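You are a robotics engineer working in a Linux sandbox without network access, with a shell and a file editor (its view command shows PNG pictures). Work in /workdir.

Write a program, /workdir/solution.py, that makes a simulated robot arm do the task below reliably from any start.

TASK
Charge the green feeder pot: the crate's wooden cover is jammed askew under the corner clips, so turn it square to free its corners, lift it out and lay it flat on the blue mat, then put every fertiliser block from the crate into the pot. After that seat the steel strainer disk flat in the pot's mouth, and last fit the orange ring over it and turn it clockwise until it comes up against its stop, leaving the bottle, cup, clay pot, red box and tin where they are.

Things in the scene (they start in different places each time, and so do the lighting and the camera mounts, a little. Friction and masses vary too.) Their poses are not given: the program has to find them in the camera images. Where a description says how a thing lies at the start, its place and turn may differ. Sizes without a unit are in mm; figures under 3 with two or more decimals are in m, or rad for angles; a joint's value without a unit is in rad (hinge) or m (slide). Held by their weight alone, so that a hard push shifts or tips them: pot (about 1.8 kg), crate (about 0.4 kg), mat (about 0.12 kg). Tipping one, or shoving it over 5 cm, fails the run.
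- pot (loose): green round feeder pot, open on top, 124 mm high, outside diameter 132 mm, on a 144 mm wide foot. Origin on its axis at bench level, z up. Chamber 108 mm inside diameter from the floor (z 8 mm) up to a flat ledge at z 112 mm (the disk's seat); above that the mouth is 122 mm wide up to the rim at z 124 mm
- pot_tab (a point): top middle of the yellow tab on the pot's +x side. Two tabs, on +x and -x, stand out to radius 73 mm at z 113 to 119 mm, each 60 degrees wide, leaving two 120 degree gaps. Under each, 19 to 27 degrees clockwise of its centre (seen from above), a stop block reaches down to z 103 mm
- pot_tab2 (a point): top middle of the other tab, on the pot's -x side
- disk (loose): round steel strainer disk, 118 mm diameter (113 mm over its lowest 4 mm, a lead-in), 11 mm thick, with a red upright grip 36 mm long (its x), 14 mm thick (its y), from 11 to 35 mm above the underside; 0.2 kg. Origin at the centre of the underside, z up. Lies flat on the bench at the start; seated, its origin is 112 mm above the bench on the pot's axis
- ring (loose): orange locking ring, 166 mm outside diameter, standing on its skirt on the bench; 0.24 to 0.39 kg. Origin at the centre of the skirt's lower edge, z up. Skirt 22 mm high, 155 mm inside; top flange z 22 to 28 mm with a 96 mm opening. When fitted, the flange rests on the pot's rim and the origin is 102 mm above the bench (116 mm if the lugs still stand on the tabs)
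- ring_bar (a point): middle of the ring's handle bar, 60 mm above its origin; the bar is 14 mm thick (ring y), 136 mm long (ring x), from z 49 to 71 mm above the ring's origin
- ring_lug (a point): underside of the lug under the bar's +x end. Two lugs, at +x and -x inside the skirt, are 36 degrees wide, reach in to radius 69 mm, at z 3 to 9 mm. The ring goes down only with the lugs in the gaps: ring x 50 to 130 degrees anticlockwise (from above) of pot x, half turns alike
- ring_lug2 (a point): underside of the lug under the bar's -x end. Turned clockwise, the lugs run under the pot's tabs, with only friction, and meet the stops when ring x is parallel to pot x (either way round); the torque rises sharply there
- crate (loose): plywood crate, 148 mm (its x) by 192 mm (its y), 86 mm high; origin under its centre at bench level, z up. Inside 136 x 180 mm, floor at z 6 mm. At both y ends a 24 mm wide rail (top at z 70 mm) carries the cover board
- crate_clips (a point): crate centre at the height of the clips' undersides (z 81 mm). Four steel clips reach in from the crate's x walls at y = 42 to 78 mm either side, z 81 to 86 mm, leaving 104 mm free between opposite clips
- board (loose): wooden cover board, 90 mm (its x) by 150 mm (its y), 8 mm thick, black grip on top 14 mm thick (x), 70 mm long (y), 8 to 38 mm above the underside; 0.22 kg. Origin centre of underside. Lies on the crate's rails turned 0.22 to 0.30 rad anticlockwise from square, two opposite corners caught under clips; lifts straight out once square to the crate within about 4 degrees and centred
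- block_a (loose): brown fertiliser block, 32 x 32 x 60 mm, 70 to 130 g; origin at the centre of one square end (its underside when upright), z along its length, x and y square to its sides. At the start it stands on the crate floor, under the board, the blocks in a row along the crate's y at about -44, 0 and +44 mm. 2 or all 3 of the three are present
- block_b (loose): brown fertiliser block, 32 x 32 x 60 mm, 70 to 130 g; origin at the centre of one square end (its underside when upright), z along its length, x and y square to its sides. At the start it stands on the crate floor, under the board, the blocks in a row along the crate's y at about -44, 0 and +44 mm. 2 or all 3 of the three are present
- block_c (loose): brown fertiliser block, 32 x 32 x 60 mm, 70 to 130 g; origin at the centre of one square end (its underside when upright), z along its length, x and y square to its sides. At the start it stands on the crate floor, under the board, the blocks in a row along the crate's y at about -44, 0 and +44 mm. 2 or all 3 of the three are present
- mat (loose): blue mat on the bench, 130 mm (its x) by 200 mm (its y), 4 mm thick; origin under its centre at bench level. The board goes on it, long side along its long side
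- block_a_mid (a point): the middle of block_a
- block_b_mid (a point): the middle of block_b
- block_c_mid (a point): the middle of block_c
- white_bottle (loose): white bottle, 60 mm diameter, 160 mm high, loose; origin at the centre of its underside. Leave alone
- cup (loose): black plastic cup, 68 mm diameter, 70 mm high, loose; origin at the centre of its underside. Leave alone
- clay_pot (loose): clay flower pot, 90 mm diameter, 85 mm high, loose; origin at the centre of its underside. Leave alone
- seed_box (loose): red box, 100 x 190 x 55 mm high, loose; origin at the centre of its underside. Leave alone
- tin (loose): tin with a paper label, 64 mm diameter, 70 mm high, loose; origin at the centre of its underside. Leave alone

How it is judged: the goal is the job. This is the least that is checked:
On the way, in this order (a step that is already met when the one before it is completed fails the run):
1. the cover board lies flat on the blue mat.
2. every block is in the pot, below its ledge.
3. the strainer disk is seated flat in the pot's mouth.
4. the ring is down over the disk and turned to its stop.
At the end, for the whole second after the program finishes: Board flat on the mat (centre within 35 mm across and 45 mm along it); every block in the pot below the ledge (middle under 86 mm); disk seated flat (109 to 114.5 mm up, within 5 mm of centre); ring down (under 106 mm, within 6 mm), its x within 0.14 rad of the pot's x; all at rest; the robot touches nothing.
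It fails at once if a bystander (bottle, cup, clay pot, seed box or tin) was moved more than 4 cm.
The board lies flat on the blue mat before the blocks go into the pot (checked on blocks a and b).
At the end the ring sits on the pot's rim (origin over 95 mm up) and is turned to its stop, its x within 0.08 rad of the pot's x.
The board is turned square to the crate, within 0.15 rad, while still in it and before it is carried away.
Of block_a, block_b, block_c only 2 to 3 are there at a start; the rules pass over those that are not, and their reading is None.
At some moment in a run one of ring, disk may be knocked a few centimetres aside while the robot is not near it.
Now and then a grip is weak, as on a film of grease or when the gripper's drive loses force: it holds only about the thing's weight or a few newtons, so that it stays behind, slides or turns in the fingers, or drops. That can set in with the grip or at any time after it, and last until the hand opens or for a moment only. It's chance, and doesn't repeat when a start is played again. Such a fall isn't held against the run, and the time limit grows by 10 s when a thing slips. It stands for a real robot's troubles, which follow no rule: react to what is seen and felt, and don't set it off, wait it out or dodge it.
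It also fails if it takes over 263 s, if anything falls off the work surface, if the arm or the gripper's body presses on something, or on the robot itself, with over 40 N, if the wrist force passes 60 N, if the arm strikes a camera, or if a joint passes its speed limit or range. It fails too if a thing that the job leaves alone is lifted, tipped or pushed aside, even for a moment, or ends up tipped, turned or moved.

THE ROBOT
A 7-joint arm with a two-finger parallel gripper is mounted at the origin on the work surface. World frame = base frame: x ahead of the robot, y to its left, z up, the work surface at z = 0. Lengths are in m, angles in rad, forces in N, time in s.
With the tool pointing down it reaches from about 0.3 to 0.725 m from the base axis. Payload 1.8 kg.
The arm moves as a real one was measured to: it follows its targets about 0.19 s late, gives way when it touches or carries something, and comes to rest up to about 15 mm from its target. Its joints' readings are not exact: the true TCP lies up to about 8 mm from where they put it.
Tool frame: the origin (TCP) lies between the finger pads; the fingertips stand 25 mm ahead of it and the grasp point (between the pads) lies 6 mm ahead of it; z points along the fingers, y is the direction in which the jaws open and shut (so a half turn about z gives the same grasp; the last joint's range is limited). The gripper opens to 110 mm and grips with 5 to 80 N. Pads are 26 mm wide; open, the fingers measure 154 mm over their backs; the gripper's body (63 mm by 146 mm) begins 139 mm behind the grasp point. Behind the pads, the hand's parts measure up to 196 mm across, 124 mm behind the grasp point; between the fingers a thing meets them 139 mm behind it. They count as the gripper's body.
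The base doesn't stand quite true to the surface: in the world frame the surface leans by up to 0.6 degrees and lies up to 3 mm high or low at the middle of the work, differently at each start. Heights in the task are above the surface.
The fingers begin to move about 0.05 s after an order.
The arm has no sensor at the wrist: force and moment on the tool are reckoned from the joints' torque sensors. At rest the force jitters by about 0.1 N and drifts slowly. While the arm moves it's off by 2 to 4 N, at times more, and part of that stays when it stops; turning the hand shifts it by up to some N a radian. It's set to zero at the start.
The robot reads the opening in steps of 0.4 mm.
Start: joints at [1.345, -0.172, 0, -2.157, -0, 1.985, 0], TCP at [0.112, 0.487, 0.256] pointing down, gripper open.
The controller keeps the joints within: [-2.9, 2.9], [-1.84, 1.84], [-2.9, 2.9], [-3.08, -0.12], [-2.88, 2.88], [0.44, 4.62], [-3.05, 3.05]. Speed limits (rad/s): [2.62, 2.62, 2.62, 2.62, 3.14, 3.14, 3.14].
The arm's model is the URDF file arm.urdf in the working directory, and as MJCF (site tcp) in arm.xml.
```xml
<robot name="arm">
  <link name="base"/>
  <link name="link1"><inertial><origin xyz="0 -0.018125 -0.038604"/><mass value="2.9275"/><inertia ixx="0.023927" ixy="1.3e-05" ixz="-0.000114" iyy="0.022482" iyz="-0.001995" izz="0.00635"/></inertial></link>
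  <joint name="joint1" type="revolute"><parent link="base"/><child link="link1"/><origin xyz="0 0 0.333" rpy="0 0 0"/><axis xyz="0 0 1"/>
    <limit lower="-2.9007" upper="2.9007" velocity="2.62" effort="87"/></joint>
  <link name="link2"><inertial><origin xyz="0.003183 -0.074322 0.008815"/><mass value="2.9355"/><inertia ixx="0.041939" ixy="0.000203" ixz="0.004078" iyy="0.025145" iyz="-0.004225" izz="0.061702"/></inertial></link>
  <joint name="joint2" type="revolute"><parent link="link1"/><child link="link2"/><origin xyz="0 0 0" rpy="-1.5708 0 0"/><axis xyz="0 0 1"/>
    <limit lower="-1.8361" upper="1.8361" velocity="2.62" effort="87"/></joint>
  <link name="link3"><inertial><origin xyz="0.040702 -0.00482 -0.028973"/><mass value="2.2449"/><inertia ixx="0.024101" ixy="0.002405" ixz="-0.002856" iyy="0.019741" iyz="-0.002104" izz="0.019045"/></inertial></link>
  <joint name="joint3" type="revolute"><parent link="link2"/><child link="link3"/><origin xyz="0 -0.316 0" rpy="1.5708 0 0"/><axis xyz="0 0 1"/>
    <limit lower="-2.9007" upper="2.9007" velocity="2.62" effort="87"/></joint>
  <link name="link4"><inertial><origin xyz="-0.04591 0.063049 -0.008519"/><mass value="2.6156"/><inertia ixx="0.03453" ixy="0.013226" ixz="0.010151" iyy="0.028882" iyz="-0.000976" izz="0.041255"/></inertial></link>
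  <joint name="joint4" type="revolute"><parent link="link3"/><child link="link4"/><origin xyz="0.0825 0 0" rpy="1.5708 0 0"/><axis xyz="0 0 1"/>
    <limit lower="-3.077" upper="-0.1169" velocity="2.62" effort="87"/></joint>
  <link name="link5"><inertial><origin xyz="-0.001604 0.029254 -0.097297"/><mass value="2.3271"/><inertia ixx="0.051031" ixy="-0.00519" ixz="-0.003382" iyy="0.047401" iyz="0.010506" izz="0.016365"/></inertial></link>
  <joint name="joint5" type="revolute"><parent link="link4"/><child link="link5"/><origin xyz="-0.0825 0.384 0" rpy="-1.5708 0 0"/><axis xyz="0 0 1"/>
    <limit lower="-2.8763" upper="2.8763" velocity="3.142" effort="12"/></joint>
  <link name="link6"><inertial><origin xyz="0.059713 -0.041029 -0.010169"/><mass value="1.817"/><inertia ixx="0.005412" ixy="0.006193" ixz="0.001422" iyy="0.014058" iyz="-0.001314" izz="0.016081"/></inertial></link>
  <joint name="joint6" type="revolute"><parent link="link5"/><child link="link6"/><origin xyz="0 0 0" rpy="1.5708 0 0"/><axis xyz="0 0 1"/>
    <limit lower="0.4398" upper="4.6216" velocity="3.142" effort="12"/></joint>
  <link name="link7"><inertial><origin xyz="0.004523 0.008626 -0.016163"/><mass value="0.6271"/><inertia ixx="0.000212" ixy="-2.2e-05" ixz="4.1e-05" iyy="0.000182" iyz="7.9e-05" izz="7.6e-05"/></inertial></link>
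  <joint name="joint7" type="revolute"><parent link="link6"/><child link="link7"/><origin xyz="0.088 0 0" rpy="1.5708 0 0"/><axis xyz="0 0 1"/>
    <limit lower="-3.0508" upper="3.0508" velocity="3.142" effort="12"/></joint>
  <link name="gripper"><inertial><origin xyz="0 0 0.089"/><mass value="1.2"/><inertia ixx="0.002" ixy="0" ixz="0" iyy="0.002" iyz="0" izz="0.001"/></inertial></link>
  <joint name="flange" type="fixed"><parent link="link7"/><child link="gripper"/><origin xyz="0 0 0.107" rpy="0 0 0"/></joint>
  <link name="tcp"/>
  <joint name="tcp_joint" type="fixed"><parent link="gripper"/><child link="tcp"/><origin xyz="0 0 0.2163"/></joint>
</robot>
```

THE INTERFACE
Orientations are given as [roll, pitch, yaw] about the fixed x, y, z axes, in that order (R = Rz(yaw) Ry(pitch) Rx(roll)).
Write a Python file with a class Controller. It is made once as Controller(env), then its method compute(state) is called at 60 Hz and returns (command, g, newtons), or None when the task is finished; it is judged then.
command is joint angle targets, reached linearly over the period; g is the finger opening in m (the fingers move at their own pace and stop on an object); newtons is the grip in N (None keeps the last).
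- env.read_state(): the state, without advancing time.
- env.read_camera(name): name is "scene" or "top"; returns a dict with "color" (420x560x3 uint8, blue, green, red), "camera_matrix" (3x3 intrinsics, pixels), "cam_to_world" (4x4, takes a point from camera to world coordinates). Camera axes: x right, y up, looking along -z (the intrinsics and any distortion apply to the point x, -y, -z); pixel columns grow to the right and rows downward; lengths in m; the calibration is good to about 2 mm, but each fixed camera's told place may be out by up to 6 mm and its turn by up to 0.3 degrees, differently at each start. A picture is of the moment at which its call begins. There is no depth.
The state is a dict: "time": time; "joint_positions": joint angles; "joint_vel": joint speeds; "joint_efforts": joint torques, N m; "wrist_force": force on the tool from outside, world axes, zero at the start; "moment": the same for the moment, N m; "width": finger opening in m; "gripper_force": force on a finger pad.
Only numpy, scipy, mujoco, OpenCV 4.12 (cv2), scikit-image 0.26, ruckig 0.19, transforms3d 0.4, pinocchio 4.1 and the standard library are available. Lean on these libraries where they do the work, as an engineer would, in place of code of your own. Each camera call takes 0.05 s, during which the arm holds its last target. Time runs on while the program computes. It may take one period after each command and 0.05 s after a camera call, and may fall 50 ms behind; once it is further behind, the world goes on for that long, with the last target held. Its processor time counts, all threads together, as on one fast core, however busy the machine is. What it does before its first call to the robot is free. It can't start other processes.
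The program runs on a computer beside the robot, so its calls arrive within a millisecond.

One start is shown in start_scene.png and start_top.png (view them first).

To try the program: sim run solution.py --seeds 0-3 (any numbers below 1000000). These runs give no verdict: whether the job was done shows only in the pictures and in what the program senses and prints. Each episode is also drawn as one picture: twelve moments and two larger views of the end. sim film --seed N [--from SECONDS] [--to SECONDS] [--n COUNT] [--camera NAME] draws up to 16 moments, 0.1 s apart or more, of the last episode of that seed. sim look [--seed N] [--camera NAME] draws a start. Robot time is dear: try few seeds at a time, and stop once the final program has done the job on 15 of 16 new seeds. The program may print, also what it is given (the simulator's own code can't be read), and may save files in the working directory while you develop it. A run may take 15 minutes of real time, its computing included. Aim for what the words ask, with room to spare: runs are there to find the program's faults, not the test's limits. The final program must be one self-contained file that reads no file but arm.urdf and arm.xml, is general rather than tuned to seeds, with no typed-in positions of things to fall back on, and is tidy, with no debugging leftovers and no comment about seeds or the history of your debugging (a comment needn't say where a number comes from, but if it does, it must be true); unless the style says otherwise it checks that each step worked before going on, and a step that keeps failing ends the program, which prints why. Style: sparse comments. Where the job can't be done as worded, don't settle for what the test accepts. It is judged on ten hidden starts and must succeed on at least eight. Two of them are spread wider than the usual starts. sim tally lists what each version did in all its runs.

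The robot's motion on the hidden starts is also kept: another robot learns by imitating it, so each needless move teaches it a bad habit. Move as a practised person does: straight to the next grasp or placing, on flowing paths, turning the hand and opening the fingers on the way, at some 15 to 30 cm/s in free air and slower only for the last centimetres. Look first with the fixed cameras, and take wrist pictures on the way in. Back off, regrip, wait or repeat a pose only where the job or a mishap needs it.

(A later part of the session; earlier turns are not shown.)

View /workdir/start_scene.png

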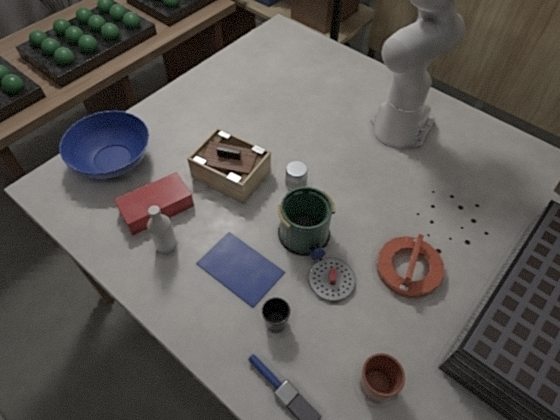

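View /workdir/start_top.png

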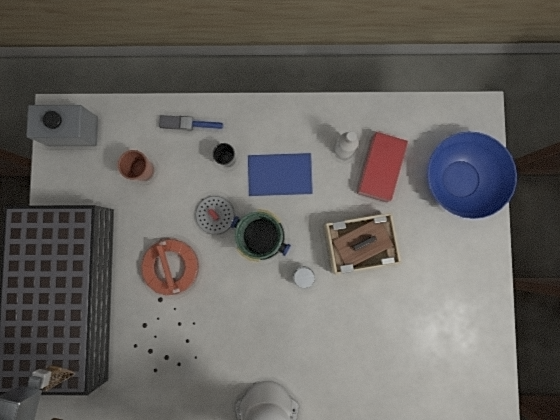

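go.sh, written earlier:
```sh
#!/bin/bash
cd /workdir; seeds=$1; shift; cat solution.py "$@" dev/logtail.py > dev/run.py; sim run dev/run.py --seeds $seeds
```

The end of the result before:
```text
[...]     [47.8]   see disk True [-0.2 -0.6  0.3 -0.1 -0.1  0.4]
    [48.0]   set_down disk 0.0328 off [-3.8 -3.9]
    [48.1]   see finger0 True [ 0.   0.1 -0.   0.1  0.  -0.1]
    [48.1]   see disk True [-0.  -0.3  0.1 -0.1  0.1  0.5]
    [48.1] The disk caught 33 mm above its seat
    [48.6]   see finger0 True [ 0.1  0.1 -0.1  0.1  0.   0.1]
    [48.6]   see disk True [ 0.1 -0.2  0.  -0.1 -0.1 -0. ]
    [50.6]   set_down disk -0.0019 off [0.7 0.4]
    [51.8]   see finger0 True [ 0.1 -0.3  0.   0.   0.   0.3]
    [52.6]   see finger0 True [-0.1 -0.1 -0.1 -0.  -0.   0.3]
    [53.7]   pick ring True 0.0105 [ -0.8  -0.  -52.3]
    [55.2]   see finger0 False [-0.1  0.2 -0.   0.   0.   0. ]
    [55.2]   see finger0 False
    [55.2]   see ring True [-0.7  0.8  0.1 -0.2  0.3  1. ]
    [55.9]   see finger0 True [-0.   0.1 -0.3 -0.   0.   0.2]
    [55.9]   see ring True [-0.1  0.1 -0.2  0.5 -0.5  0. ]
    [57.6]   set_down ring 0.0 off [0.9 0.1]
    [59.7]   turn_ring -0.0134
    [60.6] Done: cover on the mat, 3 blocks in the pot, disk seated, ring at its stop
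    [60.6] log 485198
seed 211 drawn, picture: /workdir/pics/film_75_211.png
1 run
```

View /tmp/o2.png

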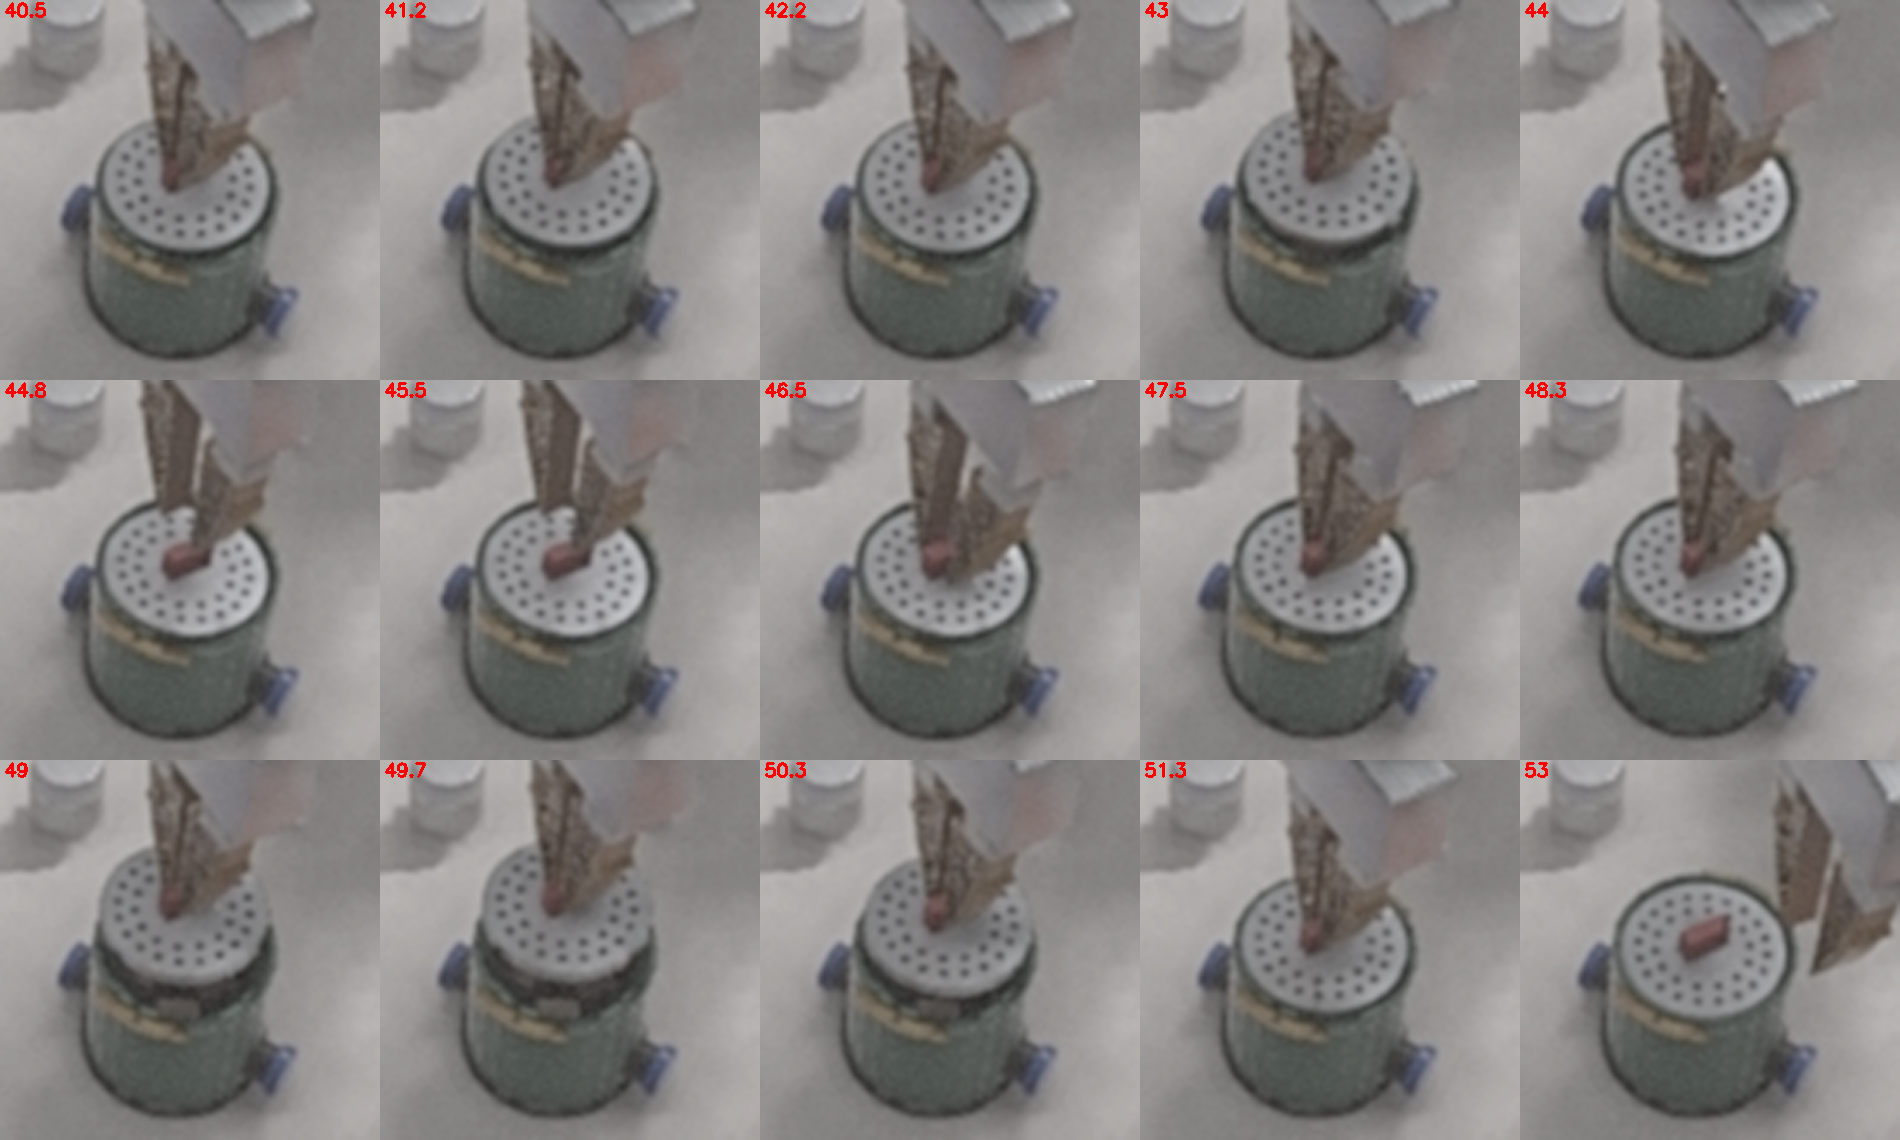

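```bash
cd /workdir && md5sum solution.py && grep -n "def \|^class " solution.py | sed -n 1,200p; sim tally | tail -30
```

```text
213b79800f6eae6e818a6a0f7794309c  solution.py
26:class Mishap(Exception):
30:class Failure(Exception):
36:def rotation(vec):
40:def pose(x=0.0, y=0.0, z=0.0, yaw=0.0, pitch=0.0, roll=0.0):
47:def yaw_of(T):
51:def tilt_of(T):
55:def azimuth(T):
59:def apart(T, S):
64:def transform(T, points):
68:def displaced(T, twist):
76:def difference(T, S):
81:def twists_about(point):
88:def nearest(angle, to, period=np.pi):
92:def unit(v):
96:def polar(radius, angle):
100:def grid(reach, step, *axes):
106:def smooth(stages, value, dt, lag):
113:def best_of(scored):
117:def kind_of(name):
130:class Marks:
144:def rectangle(sx, sy):
148:def circle(radius, sides=48):
152:def prism(polygon, z0, z1, step=7.0):
166:def hole(polygon, z):
172:def placed(rows, axes=(X, Y, Z), shift=(0, 0, 0)):
178:def edges(channel, contrast, *shapes, **more):
183:def lines(channel, contrast, xy, z, directions, **more):
188:def build_marks():
221:def box(size, centre, turn=0.0):
226:def cylinder(radius, z0, z1):
231:def capsule(radius, a, b):
235:def tube(inner, outer, z0, z1, angles=np.arange(16) * np.pi / 8):
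240:def build_solids():
276:class World:
279:    def __init__(self):
298:    def stage(self, name, T):
305:    def put(self, name, T):
309:    def forget(self, name):
313:    def rays(self, origin, targets):
322:    def clearance(self, trial, but, enough=5 * MM):
324:        def geoms(names):
335:def hand_parts(H, opening):
355:class View:
358:    def __init__(self, shot, T, state):
366:    def eye(self):
370:    def matrix(self):
373:    def sample(self, channel, uv):
381:    def project(self, points):
388:    def hue(self, uv):
394:class Sighting:
402:    def response(self, uv):
404:        def at(k):
413:    def pixels(self, T):
416:    def offsets(self, T, reach):
430:def sight(world, name, T, views, fine=False):
467:def count_marks(sightings):
471:def shift_scores(sightings, T, shifts):
480:def normal_equations(sightings, T, reach):
492:def refine(world, name, T, views, spread=FLAT):
506:def search(world, name, trials, views, shifts, fine=False):
517:def turned(T, turns):
522:def spun(T, reach=np.pi / 2, step=np.pi / 24):
526:def turned_pot(world, view):
542:def wood_hue(world, view):
549:def block_coloured(world, view, uv):
555:def block_top(world, name, T, view):
566:def block_cover(world, name, T, view):
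572:def block_evidence(world, view, spot):
584:def fit_block(world, name, views, spot):
589:    def silhouette(T):
612:class Slot:
617:    def __init__(self, crate, y):
622:    def follow(self, crate):
626:    def pose(self):
630:    def hue(self):
633:    def add(self, world, name, view):
643:def patches(world, view, kind, count, lift=0.0, near=None):
662:def adjust_cameras(world, views, names, offset):
695:class Kinematics:
702:    def __init__(self):
706:    def hand(self, q, errors):
715:    def jacobian(self, point):
719:    def inertia(self, acceleration):
726:    def solve(self, target, q, errors):
736:def coordinates(H):
743:class Stroke:
752:    def end(self):
755:    def at(self, t):
756:        def ramped(u):
764:class Arm:
778:    def __init__(self, kinematics, state, errors):
789:    def goal(self):
793:    def idle(self):
796:    def planned(self, later=0.0):
799:    def move(self, speed, **targets):
812:    def brake(self):
818:    def slow_for(self, speed, dt):
824:    def command(self, state, errors, ahead):
855:class HandEye:
862:    def __init__(self, kinematics, world, base):
871:    def errors(self):
875:    def in_hand(self):
878:    def frames(self, state, x=None):
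889:    def stage(self, state, x=None):
896:    def age(self, state):
904:    def update(self, state, directions, known, sigma):
913:    def take(self, state, name, T, sigma):
923:    def rest(self, state, T):
926:    def loosen(self, share):
929:    def see_held(self, view):
936:    def see(self, view, names, least=.58):
983:class Hold:
998:class Controller:
999:    def __init__(self, env):
1010:    def compute(self, state):
1024:    def job(self):
1033:    def attempt(self, name, step):
1048:    def until(self, done):
1064:    def wait(self, seconds):
1068:    def nearly(self, stroke, seconds):
1071:    def settle(self):
1076:    def gripping(self, name):
1079:    def weak(self):
1082:    def unmoved(self):
1086:    def pressure(self):
1091:    def frame(self, name='body'):
1094:    def at(self, H):
1097:    def hand_for(self, T):
1100:    def effort(self, *poses, onward=0.0):
1111:    def aim(self, H, speed=FAST):
1117:    def rise(self, height=TRANSIT):
1120:    def cross(self, H):
1125:    def relax(self):
1130:    def feel_down(self, force):
1142:    def look(self, *cameras):
1154:    def glance(self):
1163:    def find(self, name, views, heights=(0.0,), near=None):
1175:    def place_on_bench(self, name, views):
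1182:    def confirm(self, name, views, T=None):
1194:    def survey(self):
1219:    def scan_crate(self, views):
1236:    def grasp(self, name):
1258:    def leeway(self, name, H, opening, enough=5 * MM):
1262:    def pick(self, name, recheck=None):
1274:    def approach(self, name, H, recheck):
1305:    def lift(self):
1311:    def bring(self, T, above):
1321:    def set_down(self, T):
1334:    def insert(self, T):
1352:    def release(self, opening=None):
1361:    def leave(self, name, T, height=TRANSIT):
1373:    def recover(self, name, thorough):
1407:    def find_nearby(self, name, was, last):
1418:    def find_about(self, name, views, guess, reach, least=.7):
1425:    def find_on_bench(self, name, views):
1435:    def hunt(self, name, last):
1459:    def find_fallen(self, name, views, last):
1482:    def find_fallen_block(self, name, views, last):
1504:    def find_box(self, views, near):
1510:    def find_tin(self, views, near):
1523:    def hemmed_in(self, name):
1528:    def plan_drag(self, name):
1548:    def drag_clear(self, name):
1570:    def move_cover(self, name):
1587:    def free_cover(self, name):
1610:    def move_blocks(self):
1621:    def next_block(self):
1626:    def note_in_pot(self, name, T):
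1631:    def move_block(self, name):
1633:        def recheck(views):
1663:    def lower_block(self, name, T):
1682:    def places_in_pot(self, grip, *via):
1695:    def knocked(self, name, views):
1701:    def fetch(self, name):
1703:        def recheck(views):
1713:    def disk_seated(self, views=None):
1725:    def seat_disk(self, name):
1740:    def lock_ring(self, name):
1758:    def ring_down(self, ring):
1761:    def left_to_turn(self, ring):
1764:    def turn_ring(self, name):
1766:        def left():
versions 1-9: 40 runs
version 10, dev/run.py: 1 runs, on seeds 11; peak wrist force 53 N, highest fall 127 mm, largest shift of a thing to be left alone 82 mm
version 11, dev/run.py: 1 runs, on seeds 11; peak wrist force 7 N, highest fall 116 mm, largest shift of a thing to be left alone 2 mm
version 12, dev/run.py: 1 runs, on seeds 11; peak wrist force 7 N, highest fall 120 mm, largest shift of a thing to be left alone 7 mm
version 13, dev/run.py: 2 runs, on seeds 12-13; peak wrist force 11 N, highest fall 195 mm, largest shift of a thing to be left alone 8 mm
version 14, dev/run.py: 1 runs, on seeds 14; peak wrist force 17 N, highest fall 108 mm, largest shift of a thing to be left alone 0 mm
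version 15, solution.py: 12 runs, on seeds 100-111; peak wrist force 19 N, highest fall 8 mm, largest shift of a thing to be left alone 1 mm
version 16, dev/run.py: 1 runs, on seeds 100; peak wrist force 6 N, highest fall 8 mm, largest shift of a thing to be left alone 0 mm
version 17, dev/run.py: 1 runs, on seeds 111; peak wrist force 7 N, highest fall 5 mm, largest shift of a thing to be left alone 0 mm
version 18, dev/run.py: 1 runs, on seeds 111; peak wrist force 7 N, highest fall 6 mm, largest shift of a thing to be left alone 0 mm
version 19, dev/run.py: 1 runs, on seeds 111; peak wrist force 7 N, highest fall 8 mm, largest shift of a thing to be left alone 0 mm
version 20, solution.py as it stands: 12 runs, on seeds 200-211; peak wrist force 7 N, highest fall 9 mm, largest shift of a thing to be left alone 2 mm
version 21, dev/run.py: 1 runs, on seeds 211; peak wrist force 7 N, highest fall 6 mm, largest shift of a thing to be left alone 0 mm
```

```bash
cd /workdir && sed -n 850,1375p solution.py
```

```bash
cd /workdir && sed -n 1690,1800p solution.py; sed -n 1,28p solution.py; cat dev/db.py; cat dev/go.sh; cat dev/logtail.py
```

```text
        friction = self.FRICTION * np.tanh(speed / .02 + .7 * firm * np.tanh(lag / .002))
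        torque = D @ speed + self.kin.inertia(acceleration) + friction + tip[2] * self.load + self.trim + self.feedback
        return np.clip(q + ahead * speed + np.linalg.solve(K, torque), self.LIMITS[0] + .02, self.LIMITS[1] - .02)


class HandEye:
    """Kalman filter for where the hand, and the thing in it, really are in the bench frame.

    The state is the 16 errors of the kinematics and a twist of the held thing in the hand frame.
    """
    LOCAL_SIGMA = .7 * MM

    def __init__(self, kinematics, world, base):
        self.kin, self.world = kinematics, world
        self.x = np.r_[base, np.zeros(16)]
        middle = np.mean([T[:3, 3] for T in world.poses.values()], 0)
        B = twists_about(middle) * np.array([3.5, 3.5, 2.5, 4, 4, 3]) * MM
        self.P = block_diag(B @ B.T, np.eye(7) * .003 ** 2, np.eye(3) * self.LOCAL_SIGMA ** 2, np.zeros((6, 6)))
        self.held, self.grip, self.place = None, np.eye(4), np.zeros(3)

    @property
    def errors(self):
        return self.x[:16]

    @property
    def in_hand(self):
        return displaced(self.grip, self.x[16:])

    def frames(self, state, x=None):
        """Poses of the hand's parts and the held thing, each with its world twist per unit of the state."""
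        x = self.x if x is None else x
        H = self.kin.hand(state['joint_positions'], x)
        S = np.c_[np.eye(6), self.kin.jacobian(np.zeros(3)), np.eye(6, 3)]
        out = {name: (T, np.c_[S, np.zeros((6, 6))]) for name, T in hand_parts(H, state['width']).items()}
        if self.held:
            in_hand = twists_about(H[:3, 3]) @ block_diag(H[:3, :3], H[:3, :3])
            out[self.held] = H @ displaced(self.grip, x[16:]), np.c_[S, in_hand]
        return out

    def stage(self, state, x=None):
        frames = self.frames(state, x)
        self.world.data.qpos[:] = state['joint_positions']
        for name, (T, _) in frames.items():
            self.world.stage(name, T)
        return frames

    def age(self, state):
        """The local shift fades as the hand moves on."""
        place = self.kin.hand(state['joint_positions'], self.x)[:3, 3]
        keep = np.ones(len(self.x))
        keep[13:16] = np.exp(-np.linalg.norm(place - self.place) / .3)
        self.P = self.P * np.outer(keep, keep) + np.diag(1 - keep ** 2) * self.LOCAL_SIGMA ** 2
        self.x, self.place = self.x * keep, place

    def update(self, state, directions, known, sigma):
        """Take in that, along some directions of shift and turn, the held thing is at a known pose."""
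        self.age(state)
        T, S = self.frames(state)[self.held]
        C = directions @ np.linalg.solve(twists_about(T[:3, 3]), S)
        gain = self.P @ C.T @ np.linalg.inv(C @ self.P @ C.T + np.diag(np.square(sigma)))
        self.x = self.x + gain @ directions @ difference(known, T)
        self.P = self.P - gain @ C @ self.P

    def take(self, state, name, T, sigma):
        """The jaws centre and square the thing; along the pads and in height it stays where it lay."""
        H = self.kin.hand(state['joint_positions'], self.x)
        G = np.linalg.solve(H, T)
        centred = pose(G[0, 3], 0, G[2, 3], pitch=np.arctan2(G[0, 2], G[2, 2]))
        self.grip = centred @ pose(yaw=nearest(0, yaw_of(np.linalg.solve(centred, G)), np.pi / 2))
        self.held, self.x[16:] = name, 0
        self.P = block_diag(self.P[:16, :16], np.diag(np.square([.02, .0005, .02, .004, .05, .006])))
        self.update(state, block_diag([H[:3, 0], Z], H[:3, 1]), T, [sigma, .4 * MM, .004])

    def rest(self, state, T):
        self.update(state, np.eye(6)[2:3], T, [.5 * MM])

    def loosen(self, share):
        self.P[16:, 16:] += share * np.diag(np.square([.004, 0, .008, 0, .08, 0]))

    def see_held(self, view):
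        """If the held thing is not where it was, allow that it has slid or swung in the fingers."""
        if not (yield from self.see(view, [self.held])):
            self.loosen(1)
            if not (yield from self.see(view, [self.held], least=.72)):
                self.loosen(-1)

    def see(self, view, names, least=.58):
        """Correct the state by a picture of some of the frames; tells whether they were recognised."""
        self.age(view.state)
        frames = self.stage(view.state)
        origin, S = frames[names[0]][0][:3, 3], frames[names[0]][1]
        image_axes = view.T[:3, :2].T
        C = image_axes @ np.linalg.solve(twists_about(origin), S)[:3]
        spread, x = C @ self.P @ C.T, self.x
        if np.trace(spread) > (2.5 * MM) ** 2:
            shifts = grid(min(3 * np.sqrt(np.trace(spread)), 18 * MM), 1.5 * MM, *image_axes)
            scores = sum(shift_scores(sight(self.world, n, frames[n][0], [view]), frames[n][0], shifts) for n in names)
            x = x + self.P @ C.T @ np.linalg.solve(spread, image_axes @ shifts[scores.argmax()])
            yield BUSY
        frames = self.stage(view.state, x)
        seen = [sight(self.world, n, frames[n][0], [view], fine=True) for n in names]
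        counts = [count_marks(s) for s in seen]
        if sum(counts) < 25:
            return False
        yield BUSY
        bias = twists_about(origin) * np.repeat([.2 if names == ['disk'] else .5, 5], 3) * MM
        for _ in range(4):
            h, g, shares = zip(*(normal_equations(s, frames[n][0], 2) for s, n in zip(seen, names)))
            dilution = np.eye(6) + sum(h) @ bias @ bias.T
            information = S.T @ np.linalg.solve(dilution, sum(h)) @ S
            P = np.linalg.solve(np.eye(len(x)) + self.P @ information, self.P)
            x = self.x + P @ (S.T @ np.linalg.solve(dilution, sum(g)) + information @ (x - self.x))
            frames = self.frames(view.state, x)
        if np.average(shares, weights=counts) < least:
            return False
        self.x, self.P = x, (P + P.T) / 2
        return True


# ---------------------------------------------------------------- the job

FAST, BRISK, CAREFUL, CREEP = .27, .22, .11, .028
TRANSIT = 180 * MM
MAT_TOP, RAILS, RING_DOWN, SEAT, RIM = np.array([4, 70, 102, 112, 124]) * MM
RING_ENTRY = np.radians(70)
LEAN = np.radians(22)
TRIANGLE = np.radians([30, 150, 270])
LOOSE_ON_BLOCK = 37 * MM
WRIST_RANGE = 2.7
TRIES = 6


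@dataclass
class Hold:
    """How a thing is gripped: the hand's frame in the thing's, jaw widths, grip force and the thing's weight."""
    frame: np.ndarray
    thickness: float
    opening: float
    force: float
    weight: float


HOLDS = {'board': Hold(pose(z=16 * MM, yaw=np.pi / 2), 14 * MM, 42 * MM, 50, 2.2),
         'disk': Hold(pose(z=17 * MM), 14 * MM, 36 * MM, 50, 2.0),
         'ring': Hold(pose(z=53 * MM), 14 * MM, 40 * MM, 60, 3.1),
         'block': Hold(pose(z=20 * MM), 32 * MM, 48 * MM, 40, 1.0)}


class Controller:
    def __init__(self, env):
        self.env, self.world, self.kin = env, World(), Kinematics()
        self.poses = self.world.poses
        self.arm = self.eye = self.state = None
        self.cameras = {}
        self.opening, self.force, self.ahead = 110 * MM, 30, 0.0
        self.loads = deque([np.zeros(6)] * 30, maxlen=30)
        self.guarded = True
        self.slots, self.empty_slot, self.strays, self.filled = {}, None, [], []
        self.steps = self.job()

    def compute(self, state):
        self.state, began = state, time.process_time()
        self.loads.append(np.r_[state['wrist_force'], state['moment']])
        try:
            while next(self.steps) == BUSY and (self.arm is None or time.process_time() - began < .008):
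                pass
        except StopIteration:
            return None
        except Failure as failure:
            print('Stopped:', failure)
            return None
        ahead, self.ahead = self.ahead, 0.0
        return self.arm.command(self.env.read_state(), self.eye.errors, ahead), self.opening, self.force

    def job(self):
        yield from self.survey()
        yield from self.attempt('board', self.move_cover)
        yield from self.move_blocks()
        yield from self.attempt('disk', self.seat_disk)
        yield from self.attempt('ring', self.lock_ring)
        yield from self.settle()
        print('Done: cover on the mat,', len(self.filled), 'blocks in the pot, disk seated, ring at its stop')

    def attempt(self, name, step):
        """Run a step until it works, finding the thing again after each mishap."""
        for tries in range(TRIES):
            try:
                return (yield from step(name))
            except Mishap as mishap:
                print('Trying again:', mishap)
                reason = mishap
            self.guarded = False
            yield from self.recover(name, thorough=tries > 1)
            self.guarded = True
        raise Failure(f'{TRIES} tries failed, the last because {reason}')

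    # ---- waiting, feeling and moving

    def until(self, done):
        while not done():
            yield
            held = self.eye.held
            if held and self.weak():
                self.eye.loosen(.03)
            if not self.guarded:
                continue
            if held and not self.gripping(held):
                raise Mishap(f'the {kind_of(held)} slipped out of the fingers')
            if held and self.weak() and self.unmoved():
                raise Mishap(f'the grip on the {kind_of(held)} has gone weak')
            force = min(np.linalg.norm(self.loads[-k][:3]) for k in (1, 2, 3))
            if np.linalg.norm(self.arm.miss[:3]) > 14 * MM or force > 16:
                raise Mishap('something is in the way of the hand')

    def wait(self, seconds):
        end = self.arm.time + seconds
        yield from self.until(lambda: self.arm.time >= end)

    def nearly(self, stroke, seconds):
        yield from self.until(lambda: self.arm.time >= stroke.end - seconds)

    def settle(self):
        yield from self.until(lambda: self.arm.idle)
        end = self.arm.time + .5
        yield from self.until(lambda: np.linalg.norm(self.arm.miss[:2]) < 1.5 * MM or self.arm.time > end)

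    def gripping(self, name):
        return -7 * MM < self.state['width'] - HOLDS[kind_of(name)].thickness < 4 * MM

    def weak(self):
        return self.state['gripper_force'] < .8 * self.force

    def unmoved(self):
        """Whether the held thing is still about where it last rested."""
        return np.linalg.norm((self.frame(self.eye.held) - self.poses[self.eye.held])[:3, 3]) < 15 * MM

    def pressure(self):
        """Change in the force and moment on the hand over the last half second."""
        loads = np.array(self.loads)
        return loads[-4:].mean(0) - np.median(loads[:18], 0)

    def frame(self, name='body'):
        return self.eye.frames(self.state)[name][0]

    def at(self, H):
        return (np.abs(difference(H, pose(*self.arm.goal))) < np.repeat([4 * MM, .1], 3)).all()

    def hand_for(self, T):
        return T @ np.linalg.inv(self.eye.in_hand)

    def effort(self, *poses, onward=0.0):
        """Turning needed to pass through some hand poses; more if one, or turning on by `onward`, strains the arm."""
        total, last = 0.0, self.arm.goal
        for H in poses:
            target, wrist = coordinates(H), transform(H, Z * .348)
            twist = target[3] - azimuth(H)
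            span = np.hypot(np.linalg.norm(wrist[:2]) - .088, wrist[2] - .333 + np.array([0, TRANSIT]))
            strained = max(abs(twist), abs(twist + onward)) > WRIST_RANGE or span.min() < .235 or span.max() > .7
            total, last = total + np.abs(target - last)[3:].sum() + 10 * strained, target
        return total

    def aim(self, H, speed=FAST):
        """Steer the hand to the place and attitude of pose H, leaving its height alone."""
        x, y, _, yaw, pitch, roll = coordinates(H)
        yaw = np.clip(yaw, azimuth(H) - 2.95, azimuth(H) + 2.95)
        return self.arm.move(speed, x=x, y=y, yaw=yaw, pitch=pitch, roll=roll)

    def rise(self, height=TRANSIT):
        self.arm.move(FAST if height > self.arm.goal[2] else CREEP, z=height)

    def cross(self, H):
        """Set off towards pose H as the rising hand nears its travelling height."""
        yield from self.until(lambda: self.arm.planned()[2] >= self.arm.goal[2] - 45 * MM)
        return self.aim(H)

    def relax(self):
        """Ease the plan to where the hand has come to be."""
        x, y, z, yaw = coordinates(self.frame())[:4]
        self.arm.move(FAST, x=x, y=y, z=z, yaw=yaw)

    def feel_down(self, force):
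        """Let the planned descent run until the hand meets something; tells whether it did."""
        yield from self.until(lambda: self.pressure()[2] > force or self.arm.idle)
        touched = not self.arm.idle
        if touched:
            self.arm.brake()
            self.arm.gains = Arm.YIELDING
            yield from self.wait(.15)
        return touched

    # ---- looking

    def look(self, *cameras):
        views = []
        for name in cameras:
            if self.arm:
                self.ahead = .025
                yield
            state, shot = self.env.read_state(), self.env.read_camera(name)
            views.append(View(shot, self.cameras.get(name, shot['cam_to_world']), state))
        if self.eye:
            self.eye.stage(views[-1].state)
        return views

    def glance(self):
        """A picture on the way that corrects where the hand and its load are."""
        views = yield from self.look('scene')
        yield from self.eye.see(views[0], ['finger0', 'finger1', 'body'])
        if self.eye.held:
            yield from self.eye.see_held(views[0])
        self.eye.stage(views[0].state)
        return views

    def find(self, name, views, heights=(0.0,), near=None):
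        """Best score and level pose for a thing, searching the bench."""
        shifts = grid({'mat': 40, 'box': 44, 'crate': 28, 'board': 32}.get(name, 12) * MM, 4 * MM)
        best = 0.0, None
        for z in heights:
            for place in patches(self.world, views[0], name, 4, z, near):
                found = yield from search(self.world, name, spun(pose(*place, z)), views, shifts)
                best = best_of([best, found])
                if best[0] > .62:
                    return best
        return best

    def place_on_bench(self, name, views):
        score, T = yield from self.find(name, views)
        if score < .45:
            raise Failure(f'the {name} is nowhere to be seen')
        T, _ = yield from refine(self.world, name, T, views)
        self.world.put(name, T)

    def confirm(self, name, views, T=None):
        """Whether a thing lies about at pose T, by default where it was; None if it is hidden. Notes any shift."""
        T = self.poses[name] if T is None else T
        if count_marks(sight(self.world, name, T, views, fine=True)) < 35:
            self.world.put(name, T)
            return None
        seen, share = yield from refine(self.world, name, T, views)
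        good = share > (.45 if name == 'pot' else .6) and apart(seen, T) < 12 * MM
        shifted = (np.abs(difference(seen, T)[[0, 1, 5]]) > (2 * MM, 2 * MM, .08)).any()
        self.world.put(name, seen if good and shifted else T)
        return bool(good)

    def survey(self):
        world = self.world
        world.data.qpos[:] = self.state['joint_positions']
        top, scene = views = yield from self.look('top', 'scene')
        names = ['pot', 'mat', 'ring', 'disk']
        for name in names:
            yield from self.place_on_bench(name, [top])
        shifts = grid(24 * MM, 3 * MM)
        scores = sum(shift_scores(sight(world, n, self.poses[n], [scene]), self.poses[n], shifts) for n in names)
        told, offset = scene.T, -shifts[scores.argmax()]
        scene.T = pose(*offset) @ told
        yield from self.place_on_bench('crate', views)
        scene.T = told
        base = adjust_cameras(world, views, [*names, 'crate'], offset)
        self.cameras = {'top': top.T, 'scene': scene.T}
        jammed = spun(self.poses['crate'] @ pose(z=RAILS, yaw=.26), .08, .04)
        _, T = yield from search(world, 'board', jammed, views, grid(8 * MM, 2 * MM))
        T, share = yield from refine(world, 'board', T, views)
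        if share < .45:
            raise Failure('the cover board is not to be seen in the crate')
        world.put('board', T)
        self.eye = HandEye(self.kin, world, base)
        self.arm = Arm(self.kin, self.env.read_state(), self.eye.errors)
        yield

    def scan_crate(self, views):
        """Weigh up which slots hold a block, and where; at most one of the three is empty."""
        for view in views:
            self.eye.stage(view.state)
            for name, slot in self.slots.items():
                slot.add(self.world, name, view)
                yield BUSY
            palest = min(self.slots, key=lambda name: self.slots[name].hue, default=None)
            if palest:
                self.empty_slot = palest if self.slots[palest].hue < BLOCK_HUE / 2 else None
            for name, slot in self.slots.items():
                self.world.put(name, slot.pose)
            if self.empty_slot:
                self.world.forget(self.empty_slot)

    # ---- picking and placing

    def grasp(self, name):
        """The easiest way to grip a thing where it lies."""
        T, hold = self.poses[name], HOLDS[kind_of(name)]
        if kind_of(name) != 'block':
            onward = -1.5 if name == 'ring' and T[2, 3] > RAILS else 0.0
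            return min((T @ hold.frame @ pose(yaw=turn) for turn in (0, np.pi)),
                       key=lambda H: self.effort(H, onward=onward))
        if tilt_of(T) < np.pi / 4:
            options = [(6 * (lean == 0), pose(*T[:3, 3] + hold.frame[:3, 3], yaw_of(T) + k * np.pi / 2, lean))
                       for k in range(4) for lean in (-LEAN, 0, LEAN)]
        else:
            heading = np.arctan2(T[1, 2], T[0, 2])
            options = [(abs(along) / .01, pose(*T[:3, 3] + Z * 5 * MM, heading + turn) @ pose(along))
                       for turn in (0, np.pi) for along in (-.012, 0, .012)]
        options = [(awkward, H @ pose(z=-10 * MM)) for awkward, H in options]
        options = [(-awkward - self.places_in_pot(np.linalg.solve(H, T), H)[0][0] / 2, H) for awkward, H in options]
        best = -np.inf, None
        for merit, H in sorted(options, key=lambda option: -option[0]):
            if merit > best[0]:
                best = best_of([best, (merit + 2 * (self.leeway(name, H, hold.opening) / MM - 5), H)])
        return best[1]

    def leeway(self, name, H, opening, enough=5 * MM):
        """Least gap between the hand and other things as it comes down to pose H."""
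        return min(self.world.clearance(hand_parts(pose(z=up) @ H, opening), name, enough) for up in (0, .025, .05))

    def pick(self, name, recheck=None):
        """Grip a thing. recheck(views) updates its pose on the way and tells if it is still there."""
        H = self.grasp(name)
        if not self.at(H) and not (yield from self.approach(name, H, recheck)):
            return False
        self.arm.gains, self.opening, self.force = Arm.YIELDING, 0.0, HOLDS[kind_of(name)].force
        yield from self.wait(.3)
        if not self.gripping(name):
            raise Mishap(f'the fingers missed the {kind_of(name)}')
        self.eye.take(self.state, name, self.poses[name], (3 if kind_of(name) == 'block' else .7) * MM)
        return True

    def approach(self, name, H, recheck):
        nearby = apart(H, pose(*self.arm.goal)) < 30 * MM
        self.rise(max(H[2, 3] + 40 * MM, self.arm.goal[2] if nearby else TRANSIT))
        across = yield from self.cross(H)
        self.opening, self.force = HOLDS[kind_of(name)].opening, 30
        for lead in (2.6, 1.8):
            if across.end - self.arm.time > lead:
                yield from self.nearly(across, lead)
                yield from self.glance()
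        yield from self.nearly(across, 1.0)
        views = yield from self.glance()
        if recheck:
            if not (yield from recheck(views)):
                return False
            H = self.grasp(name)
            if np.linalg.norm(difference(H, pose(*self.arm.goal))[[0, 1, 5]] * (1, 1, .05)) > MM:
                across = max(across, self.aim(H), key=lambda stroke: stroke.end)
        yield from self.nearly(across, .42)
        down = self.arm.move(CAREFUL if name in self.strays else BRISK, z=H[2, 3] + 12 * MM)
        yield from self.nearly(down, .7)
        views = yield from self.glance()
        if name in ('disk', 'ring') and (yield from self.knocked(name, views)):
            raise Mishap(f'the {name} is not where it was')
        yield from self.nearly(down, .3)
        self.arm.move(.05, z=H[2, 3])
        if not (yield from self.feel_down(6)):
            yield from self.settle()
        elif self.frame()[2, 3] > H[2, 3] + 7 * MM:
            raise Mishap(f'the fingers came down on something at the {kind_of(name)}')
        return True

    def lift(self):
        """Raise the held thing until its underside is at travelling height."""
        kind = kind_of(self.eye.held)
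        self.arm.gains, self.arm.load = Arm.FIRM, HOLDS[kind].weight
        self.rise(TRANSIT + (40 * MM if kind == 'block' else HOLDS[kind].frame[2, 3]))

    def bring(self, T, above):
        """Carry the held thing to a height `above` pose T, where it is still under way when this returns."""
        across = yield from self.cross(self.hand_for(T))
        yield from self.nearly(across, .85)
        yield from self.glance()
        self.aim(self.hand_for(T))
        yield from self.nearly(across, .4)
        down = self.arm.move(BRISK, z=self.hand_for(T)[2, 3] + above)
        yield from self.nearly(down, .33)

    def set_down(self, T):
        """Lower the held thing on to pose T; returns how far above that it was stopped, None if it met nothing."""
        self.arm.gains = Arm.FIRM
        self.arm.move(CREEP, z=self.hand_for(T)[2, 3] - 7 * MM)
        yield from self.glance()
        self.aim(self.hand_for(T))
        if not (yield from self.feel_down(3.5)):
            return None
        high = self.frame(self.eye.held)[2, 3] - T[2, 3]
        if abs(high) < 3.5 * MM:
            self.eye.rest(self.state, T)
        return high

    def insert(self, T):
        """Set the held thing down in a close fit; if it catches, back off and feel for the opening."""
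        name, toward = self.eye.held, unit((self.cameras['scene'][:3, 3] - T[:3, 3]) * (1, 1, 0))
        for shift in (0 * X, 0 * X, toward, -toward, np.cross(Z, toward), np.cross(toward, Z)):
            high = yield from self.set_down(pose(*shift * 3 * MM) @ T)
            if high is None or high < 3.5 * MM:
                return
            views = yield from self.glance()
            seen, share = yield from refine(self.world, name, T, views)
            if share > .58 and apart(seen, T) < 3 * MM:
                return
            print(f'The {name} caught {high / MM:.0f} mm above its seat')
            self.arm.gains = Arm.FIRM
            yield from self.nearly(self.arm.move(.06, z=self.frame()[2, 3] + 16 * MM), .1)
            yield from self.confirm('pot', views)
            T = pose(*(self.poses['pot'] - T)[:2, 3]) @ T
        raise Mishap(f'the {name} does not go down')

    def release(self, opening=None):
        name = self.eye.held
        self.world.put(name, self.frame(name))
        self.relax()
        self.eye.held, self.arm.load = None, 0.0
        self.opening, self.force = opening or HOLDS[kind_of(name)].opening, 15
        yield from self.wait(.22)
        self.arm.gains = Arm.FIRM

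    def leave(self, name, T, height=TRANSIT):
        """Let go, rise, and check on the way that the thing lies at pose T."""
        yield from self.release()
        self.rise(height)
        yield from self.wait(.2)
        views = yield from self.look('scene')
        if (yield from self.confirm(name, views, T)) is False:
            raise Mishap(f'the {name} does not lie where it was put')
        return views

    # ---- after a mishap

    def recover(self, name, thorough):
        """Stop; unless the thing is still held, open the hand and find it, nearby first."""
        kind, pot, was = kind_of(name), self.poses['pot'], self.poses[name]
```

```text
            T[:3, 3] = *(pot[:2, 3] + polar(radius * MM, angle)), height * MM
            if all(apart(T, other) > 15 * MM for other in self.filled):
                options.append((self.effort(*via, T @ np.linalg.inv(grip)), T))
        return sorted(options, key=lambda option: option[0])[:3]

    def knocked(self, name, views):
        was = self.poses[name]
        if was[2, 3] > MM or tilt_of(was) > 0.01:
            return False
        return (yield from self.confirm(name, views)) is False or apart(self.poses[name], was) > 5 * MM

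    def fetch(self, name):
        """Pick up the disk or the ring, which may have been knocked aside since it was last seen."""
        def recheck(views):
            if (yield from self.knocked(name, views)) and (yield from self.find_on_bench(name, views)):
                print(f'The {name} has been moved')
            if self.poses['ring'][2, 3] < RAILS:
                yield from self.confirm('pot', views)
            return True

        yield from recheck((yield from self.look('scene')))
        yield from self.pick(name, recheck)

    def disk_seated(self, views=None):
        """Whether the disk lies flat on the ledge; if it is cocked, its pose is noted."""
        T, pot = self.poses['disk'], self.poses['pot']
        if apart(T, pot) > 5 * MM or abs(T[2, 3] - SEAT) > 3 * MM or tilt_of(T) > .04:
            return False
        views, T = views or (yield from self.look('scene')), pose(*pot[:2, 3], SEAT, yaw_of(T))
        for _ in range(2):
            T, share = yield from refine(self.world, 'disk', T, views, IN_SEAT)
        cocked = share > .7 and (tilt_of(T) > .04 or T[2, 3] > SEAT + 3 * MM)
        self.world.put('disk', T if cocked else self.poses['disk'])
        return not cocked

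    def seat_disk(self, name):
        if not self.eye.held:
            if (yield from self.disk_seated()):
                return
            yield from self.fetch(name)
        self.lift()
        pot = self.poses['pot']
        T = min((pose(*pot[:2, 3], SEAT, yaw_of(self.frame(name)) + turn) for turn in (0, -.8, .8)),
                key=lambda T: self.effort(self.hand_for(T)))
        yield from self.bring(T, RIM - SEAT + 20 * MM)
        yield from self.insert(T)
        views = yield from self.leave(name, pose(*self.poses['pot'][:2, 3], SEAT, yaw_of(T)))
        if not (yield from self.disk_seated(views)):
            raise Mishap('the disk is not seated')

    def lock_ring(self, name):
        if not self.eye.held:
            yield from self.fetch(name)
        if not self.ring_down(self.frame(name)):
            self.lift()
            pot = self.poses['pot']
            T = min((pose(*pot[:2, 3], RING_DOWN, yaw_of(pot) + RING_ENTRY + turn) for turn in (0, np.pi)),
                    key=lambda T: self.effort(self.hand_for(T), onward=-RING_ENTRY - .2))
            yield from self.bring(T, RIM - RING_DOWN + 18 * MM)
            yield from self.insert(T)
            self.world.put(name, self.frame(name))
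        home = yield from self.turn_ring(name)
        T = pose(*self.frame(name)[:2, 3], RING_DOWN, yaw_of(self.frame(name)))
        views = yield from self.leave(name, T, self.arm.goal[2] + 70 * MM)
        T, _ = yield from refine(self.world, name, T, views)
        if not (home and self.ring_down(T) and self.left_to_turn(T) < .15):
            raise Mishap('the ring is not down and at its stop')

    def ring_down(self, ring):
        return apart(ring, self.poses['pot']) < 7 * MM and abs(ring[2, 3] - RING_DOWN) < 7 * MM

    def left_to_turn(self, ring):
        return nearest(yaw_of(ring) - yaw_of(self.poses['pot']), 1.0)

    def turn_ring(self, name):
        """Turn clockwise, quickly at first, then slowly until the wrist is held back; tells if the stop was reached."""
        def left():
            return self.left_to_turn(self.frame(name))

        self.arm.gains, self.arm.load = Arm.YIELDING, 0.0
        self.arm.move(CREEP, z=min(self.arm.goal[2], self.frame()[2, 3] - 3 * MM))
        stop = coordinates(self.frame())[3] - left()
        if left() > .25:
            yield from self.nearly(self.arm.move(.2, yaw=stop + .15), .25)
        self.arm.move(.04, yaw=min(stop, self.arm.goal[3]) - .12)
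        yield from self.until(lambda: left() < .05 or self.arm.idle)
        free = self.arm.miss[5]
        yield from self.until(lambda: (self.arm.miss[5] < free - .004 and left() < .015) or self.arm.idle)
        felt = not self.arm.idle
        self.arm.brake()
        yield from self.wait(.12)
        if not felt:
            views = yield from self.look('scene')
            self.world.put('pot', (yield from turned_pot(self.world, views[0])))
        return left() < .06
"""Charge the feeder pot: cover off, blocks in, strainer disk seated, locking ring turned home.

Things are located by fitting their outlines to the two fixed cameras. Pictures of the hand, taken on the way,
tie the joint readings to the same frame, whose z = 0 is the bench. The job is a generator that yields once per
control period; long computations yield BUSY so that the arm keeps moving meanwhile.
"""
import time
from collections import deque
from dataclasses import dataclass
from itertools import product

import cv2
import mujoco
import numpy as np
from scipy.linalg import block_diag
from scipy.spatial.transform import Rotation

cv2.setNumThreads(1)

MM = 1e-3
DT = 1 / 60
X, Y, Z = np.eye(3)
BUSY = 'busy'


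class Mishap(Exception):
    """A step went wrong in a way that another try may mend."""

from vis import *
w=World()
for key in sys.argv[1:]:
    R=load(key); P=R['V'][2]['poses']['pot']; cam=unit((R['cams']['scene']-P)[:2,3]); print(key,'cam dir',cam)
    for i,v in enumerate(R['V'][2:-1],2):
        if v['cam']!='scene': continue
        e=restore(w,v); V=v['view']
        if e.held=='disk':
            go(e.see(V,['finger0','finger1','body'])); T0=e.stage(V.state)['disk'][0]; go(e.see(V,['disk'])); T=e.stage(V.state)['disk'][0]
            S,sh=go(refine(w,'disk',T,[V])); print(f"  {V.state['time']:.1f} z {T[2,3]*1000:.0f} hand-only",(T0-P)[:2,3]*1000,'kf',(T-P)[:2,3]*1000,'vis',(S-P)[:2,3]*1000,round(sh,2),'tilt',T[:2,2]*1000)
        elif abs(v['poses']['disk'][2,3]-.112)<.003 and v['poses']['ring'][2,3]<.01 and not e.held:
            S,sh=go(refine(w,'disk',pose(*P[:2,3],.112,yaw_of(v['poses']['disk'])),[V])); last=(S-P)[:2,3]*1000
    print('  seated',last)
#!/bin/bash
cd /workdir; seeds=$1; shift; cat solution.py "$@" dev/logtail.py > dev/run.py; sim run dev/run.py --seeds $seeds

# ---- dev logging
import pickle as _pk, os as _os
_Base=Controller
class Controller(_Base):
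    def __init__(s,env):
        super().__init__(env); s.L=[]; s.V=[]
        globals()['print']=lambda *a,_p=__import__('builtins').print:_p(f"[{s.state['time']:.1f}]",*[np.round(x,4) if isinstance(x,(float,np.ndarray)) else x for x in a])
    def look(s,*c):
        vs=yield from super().look(*c)
        for n,v in zip(c,vs): s.V.append(dict(cam=n,raw=v.raw,K=v.K,T=v.T,state=v.state,poses=dict(s.world.poses),eye=s.eye and (s.eye.x.copy(),s.eye.P.copy(),s.eye.held,s.eye.grip.copy())))
        return vs
    def dump(s):
        key=int(s.V[0]['T'][0,3]*1e6)
        _pk.dump(dict(L=s.L,V=s.V,cams=s.cameras,poses=s.world.poses,eye=s.eye and s.eye.x),open(f'/workdir/data/run_{key}.pkl','wb')); print('log',key)
    def compute(s,st):
        t=time.process_time()
        try: c=super().compute(st)
        except BaseException: s.dump(); raise
        if c is None: s.dump()
        else: s.L.append(dict(st,cmd=c[0],g=c[1],miss=s.arm.miss.copy(),hand=s.frame(),firm=s.arm.gains.mean()/300,cpu=time.process_time()-t,x=s.eye.x.copy(),plan=s.arm.planned()))
        return c
_see=HandEye.see
def _see2(self,view,names,**k):
    a=self.frames(view.state)[names[0]][0]; r=yield from _see(self,view,names,**k); b=self.frames(view.state)[names[0]][0]
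    if VERBOSE: print('  see',names[0],r,(difference(b,a)*1000).round(1))
    return r
HandEye.see=_see2
VERBOSE=False

def _wrap(cls,n,fmt):
    f=getattr(cls,n)
    def g(self,*a,**k):
        r=yield from f(self,*a,**k); m=fmt(self,a,r)
        if m is not None: print(' ',n,*m)
        return r
    setattr(cls,n,g)
_wrap(_Base,'set_down',lambda s,a,r:(s.eye.held,r,'off',np.round((s.frame(s.eye.held)-a[0])[:2,3]*1000,1)))
_wrap(_Base,'pick',lambda s,a,r:(a[0],r,s.state['width'],np.round(s.eye.in_hand[:3,3]*1000,1)))
_wrap(_Base,'confirm',lambda s,a,r:None if r else (a[0],r))
_wrap(_Base,'feel_down',lambda s,a,r:(a[0],s.frame()[2,3]) if r and a[0]>4 else None)
_wrap(_Base,'scan_crate',lambda s,a,r:[f'{n[-1]}:{q.hue:.3f}/{len(q.hues)}{np.round(np.linalg.solve(q.centre,q.pose)[:2,3]*1000)}' for n,q in s.slots.items()] or None)
_wrap(_Base,'turn_ring',lambda s,a,r:(s.left_to_turn(s.frame('ring')),))

_wrap(_Base,'release',lambda s,a,r:('block in-hand fix',np.round(s.eye.x[16:]*1000,1)) if a else None)
for _n in('find_nearby','find_fallen','find_fallen_block','find_on_bench'): _wrap(_Base,_n,lambda s,a,r:(a[0],r,*((np.round(s.poses[a[0]][:3,3],3),'tilt',tilt_of(s.poses[a[0]])) if r and a[0] in s.poses else ())))
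_wrap(HandEye,"see",lambda s,a,r:None if r else (a[1][0],r))
```

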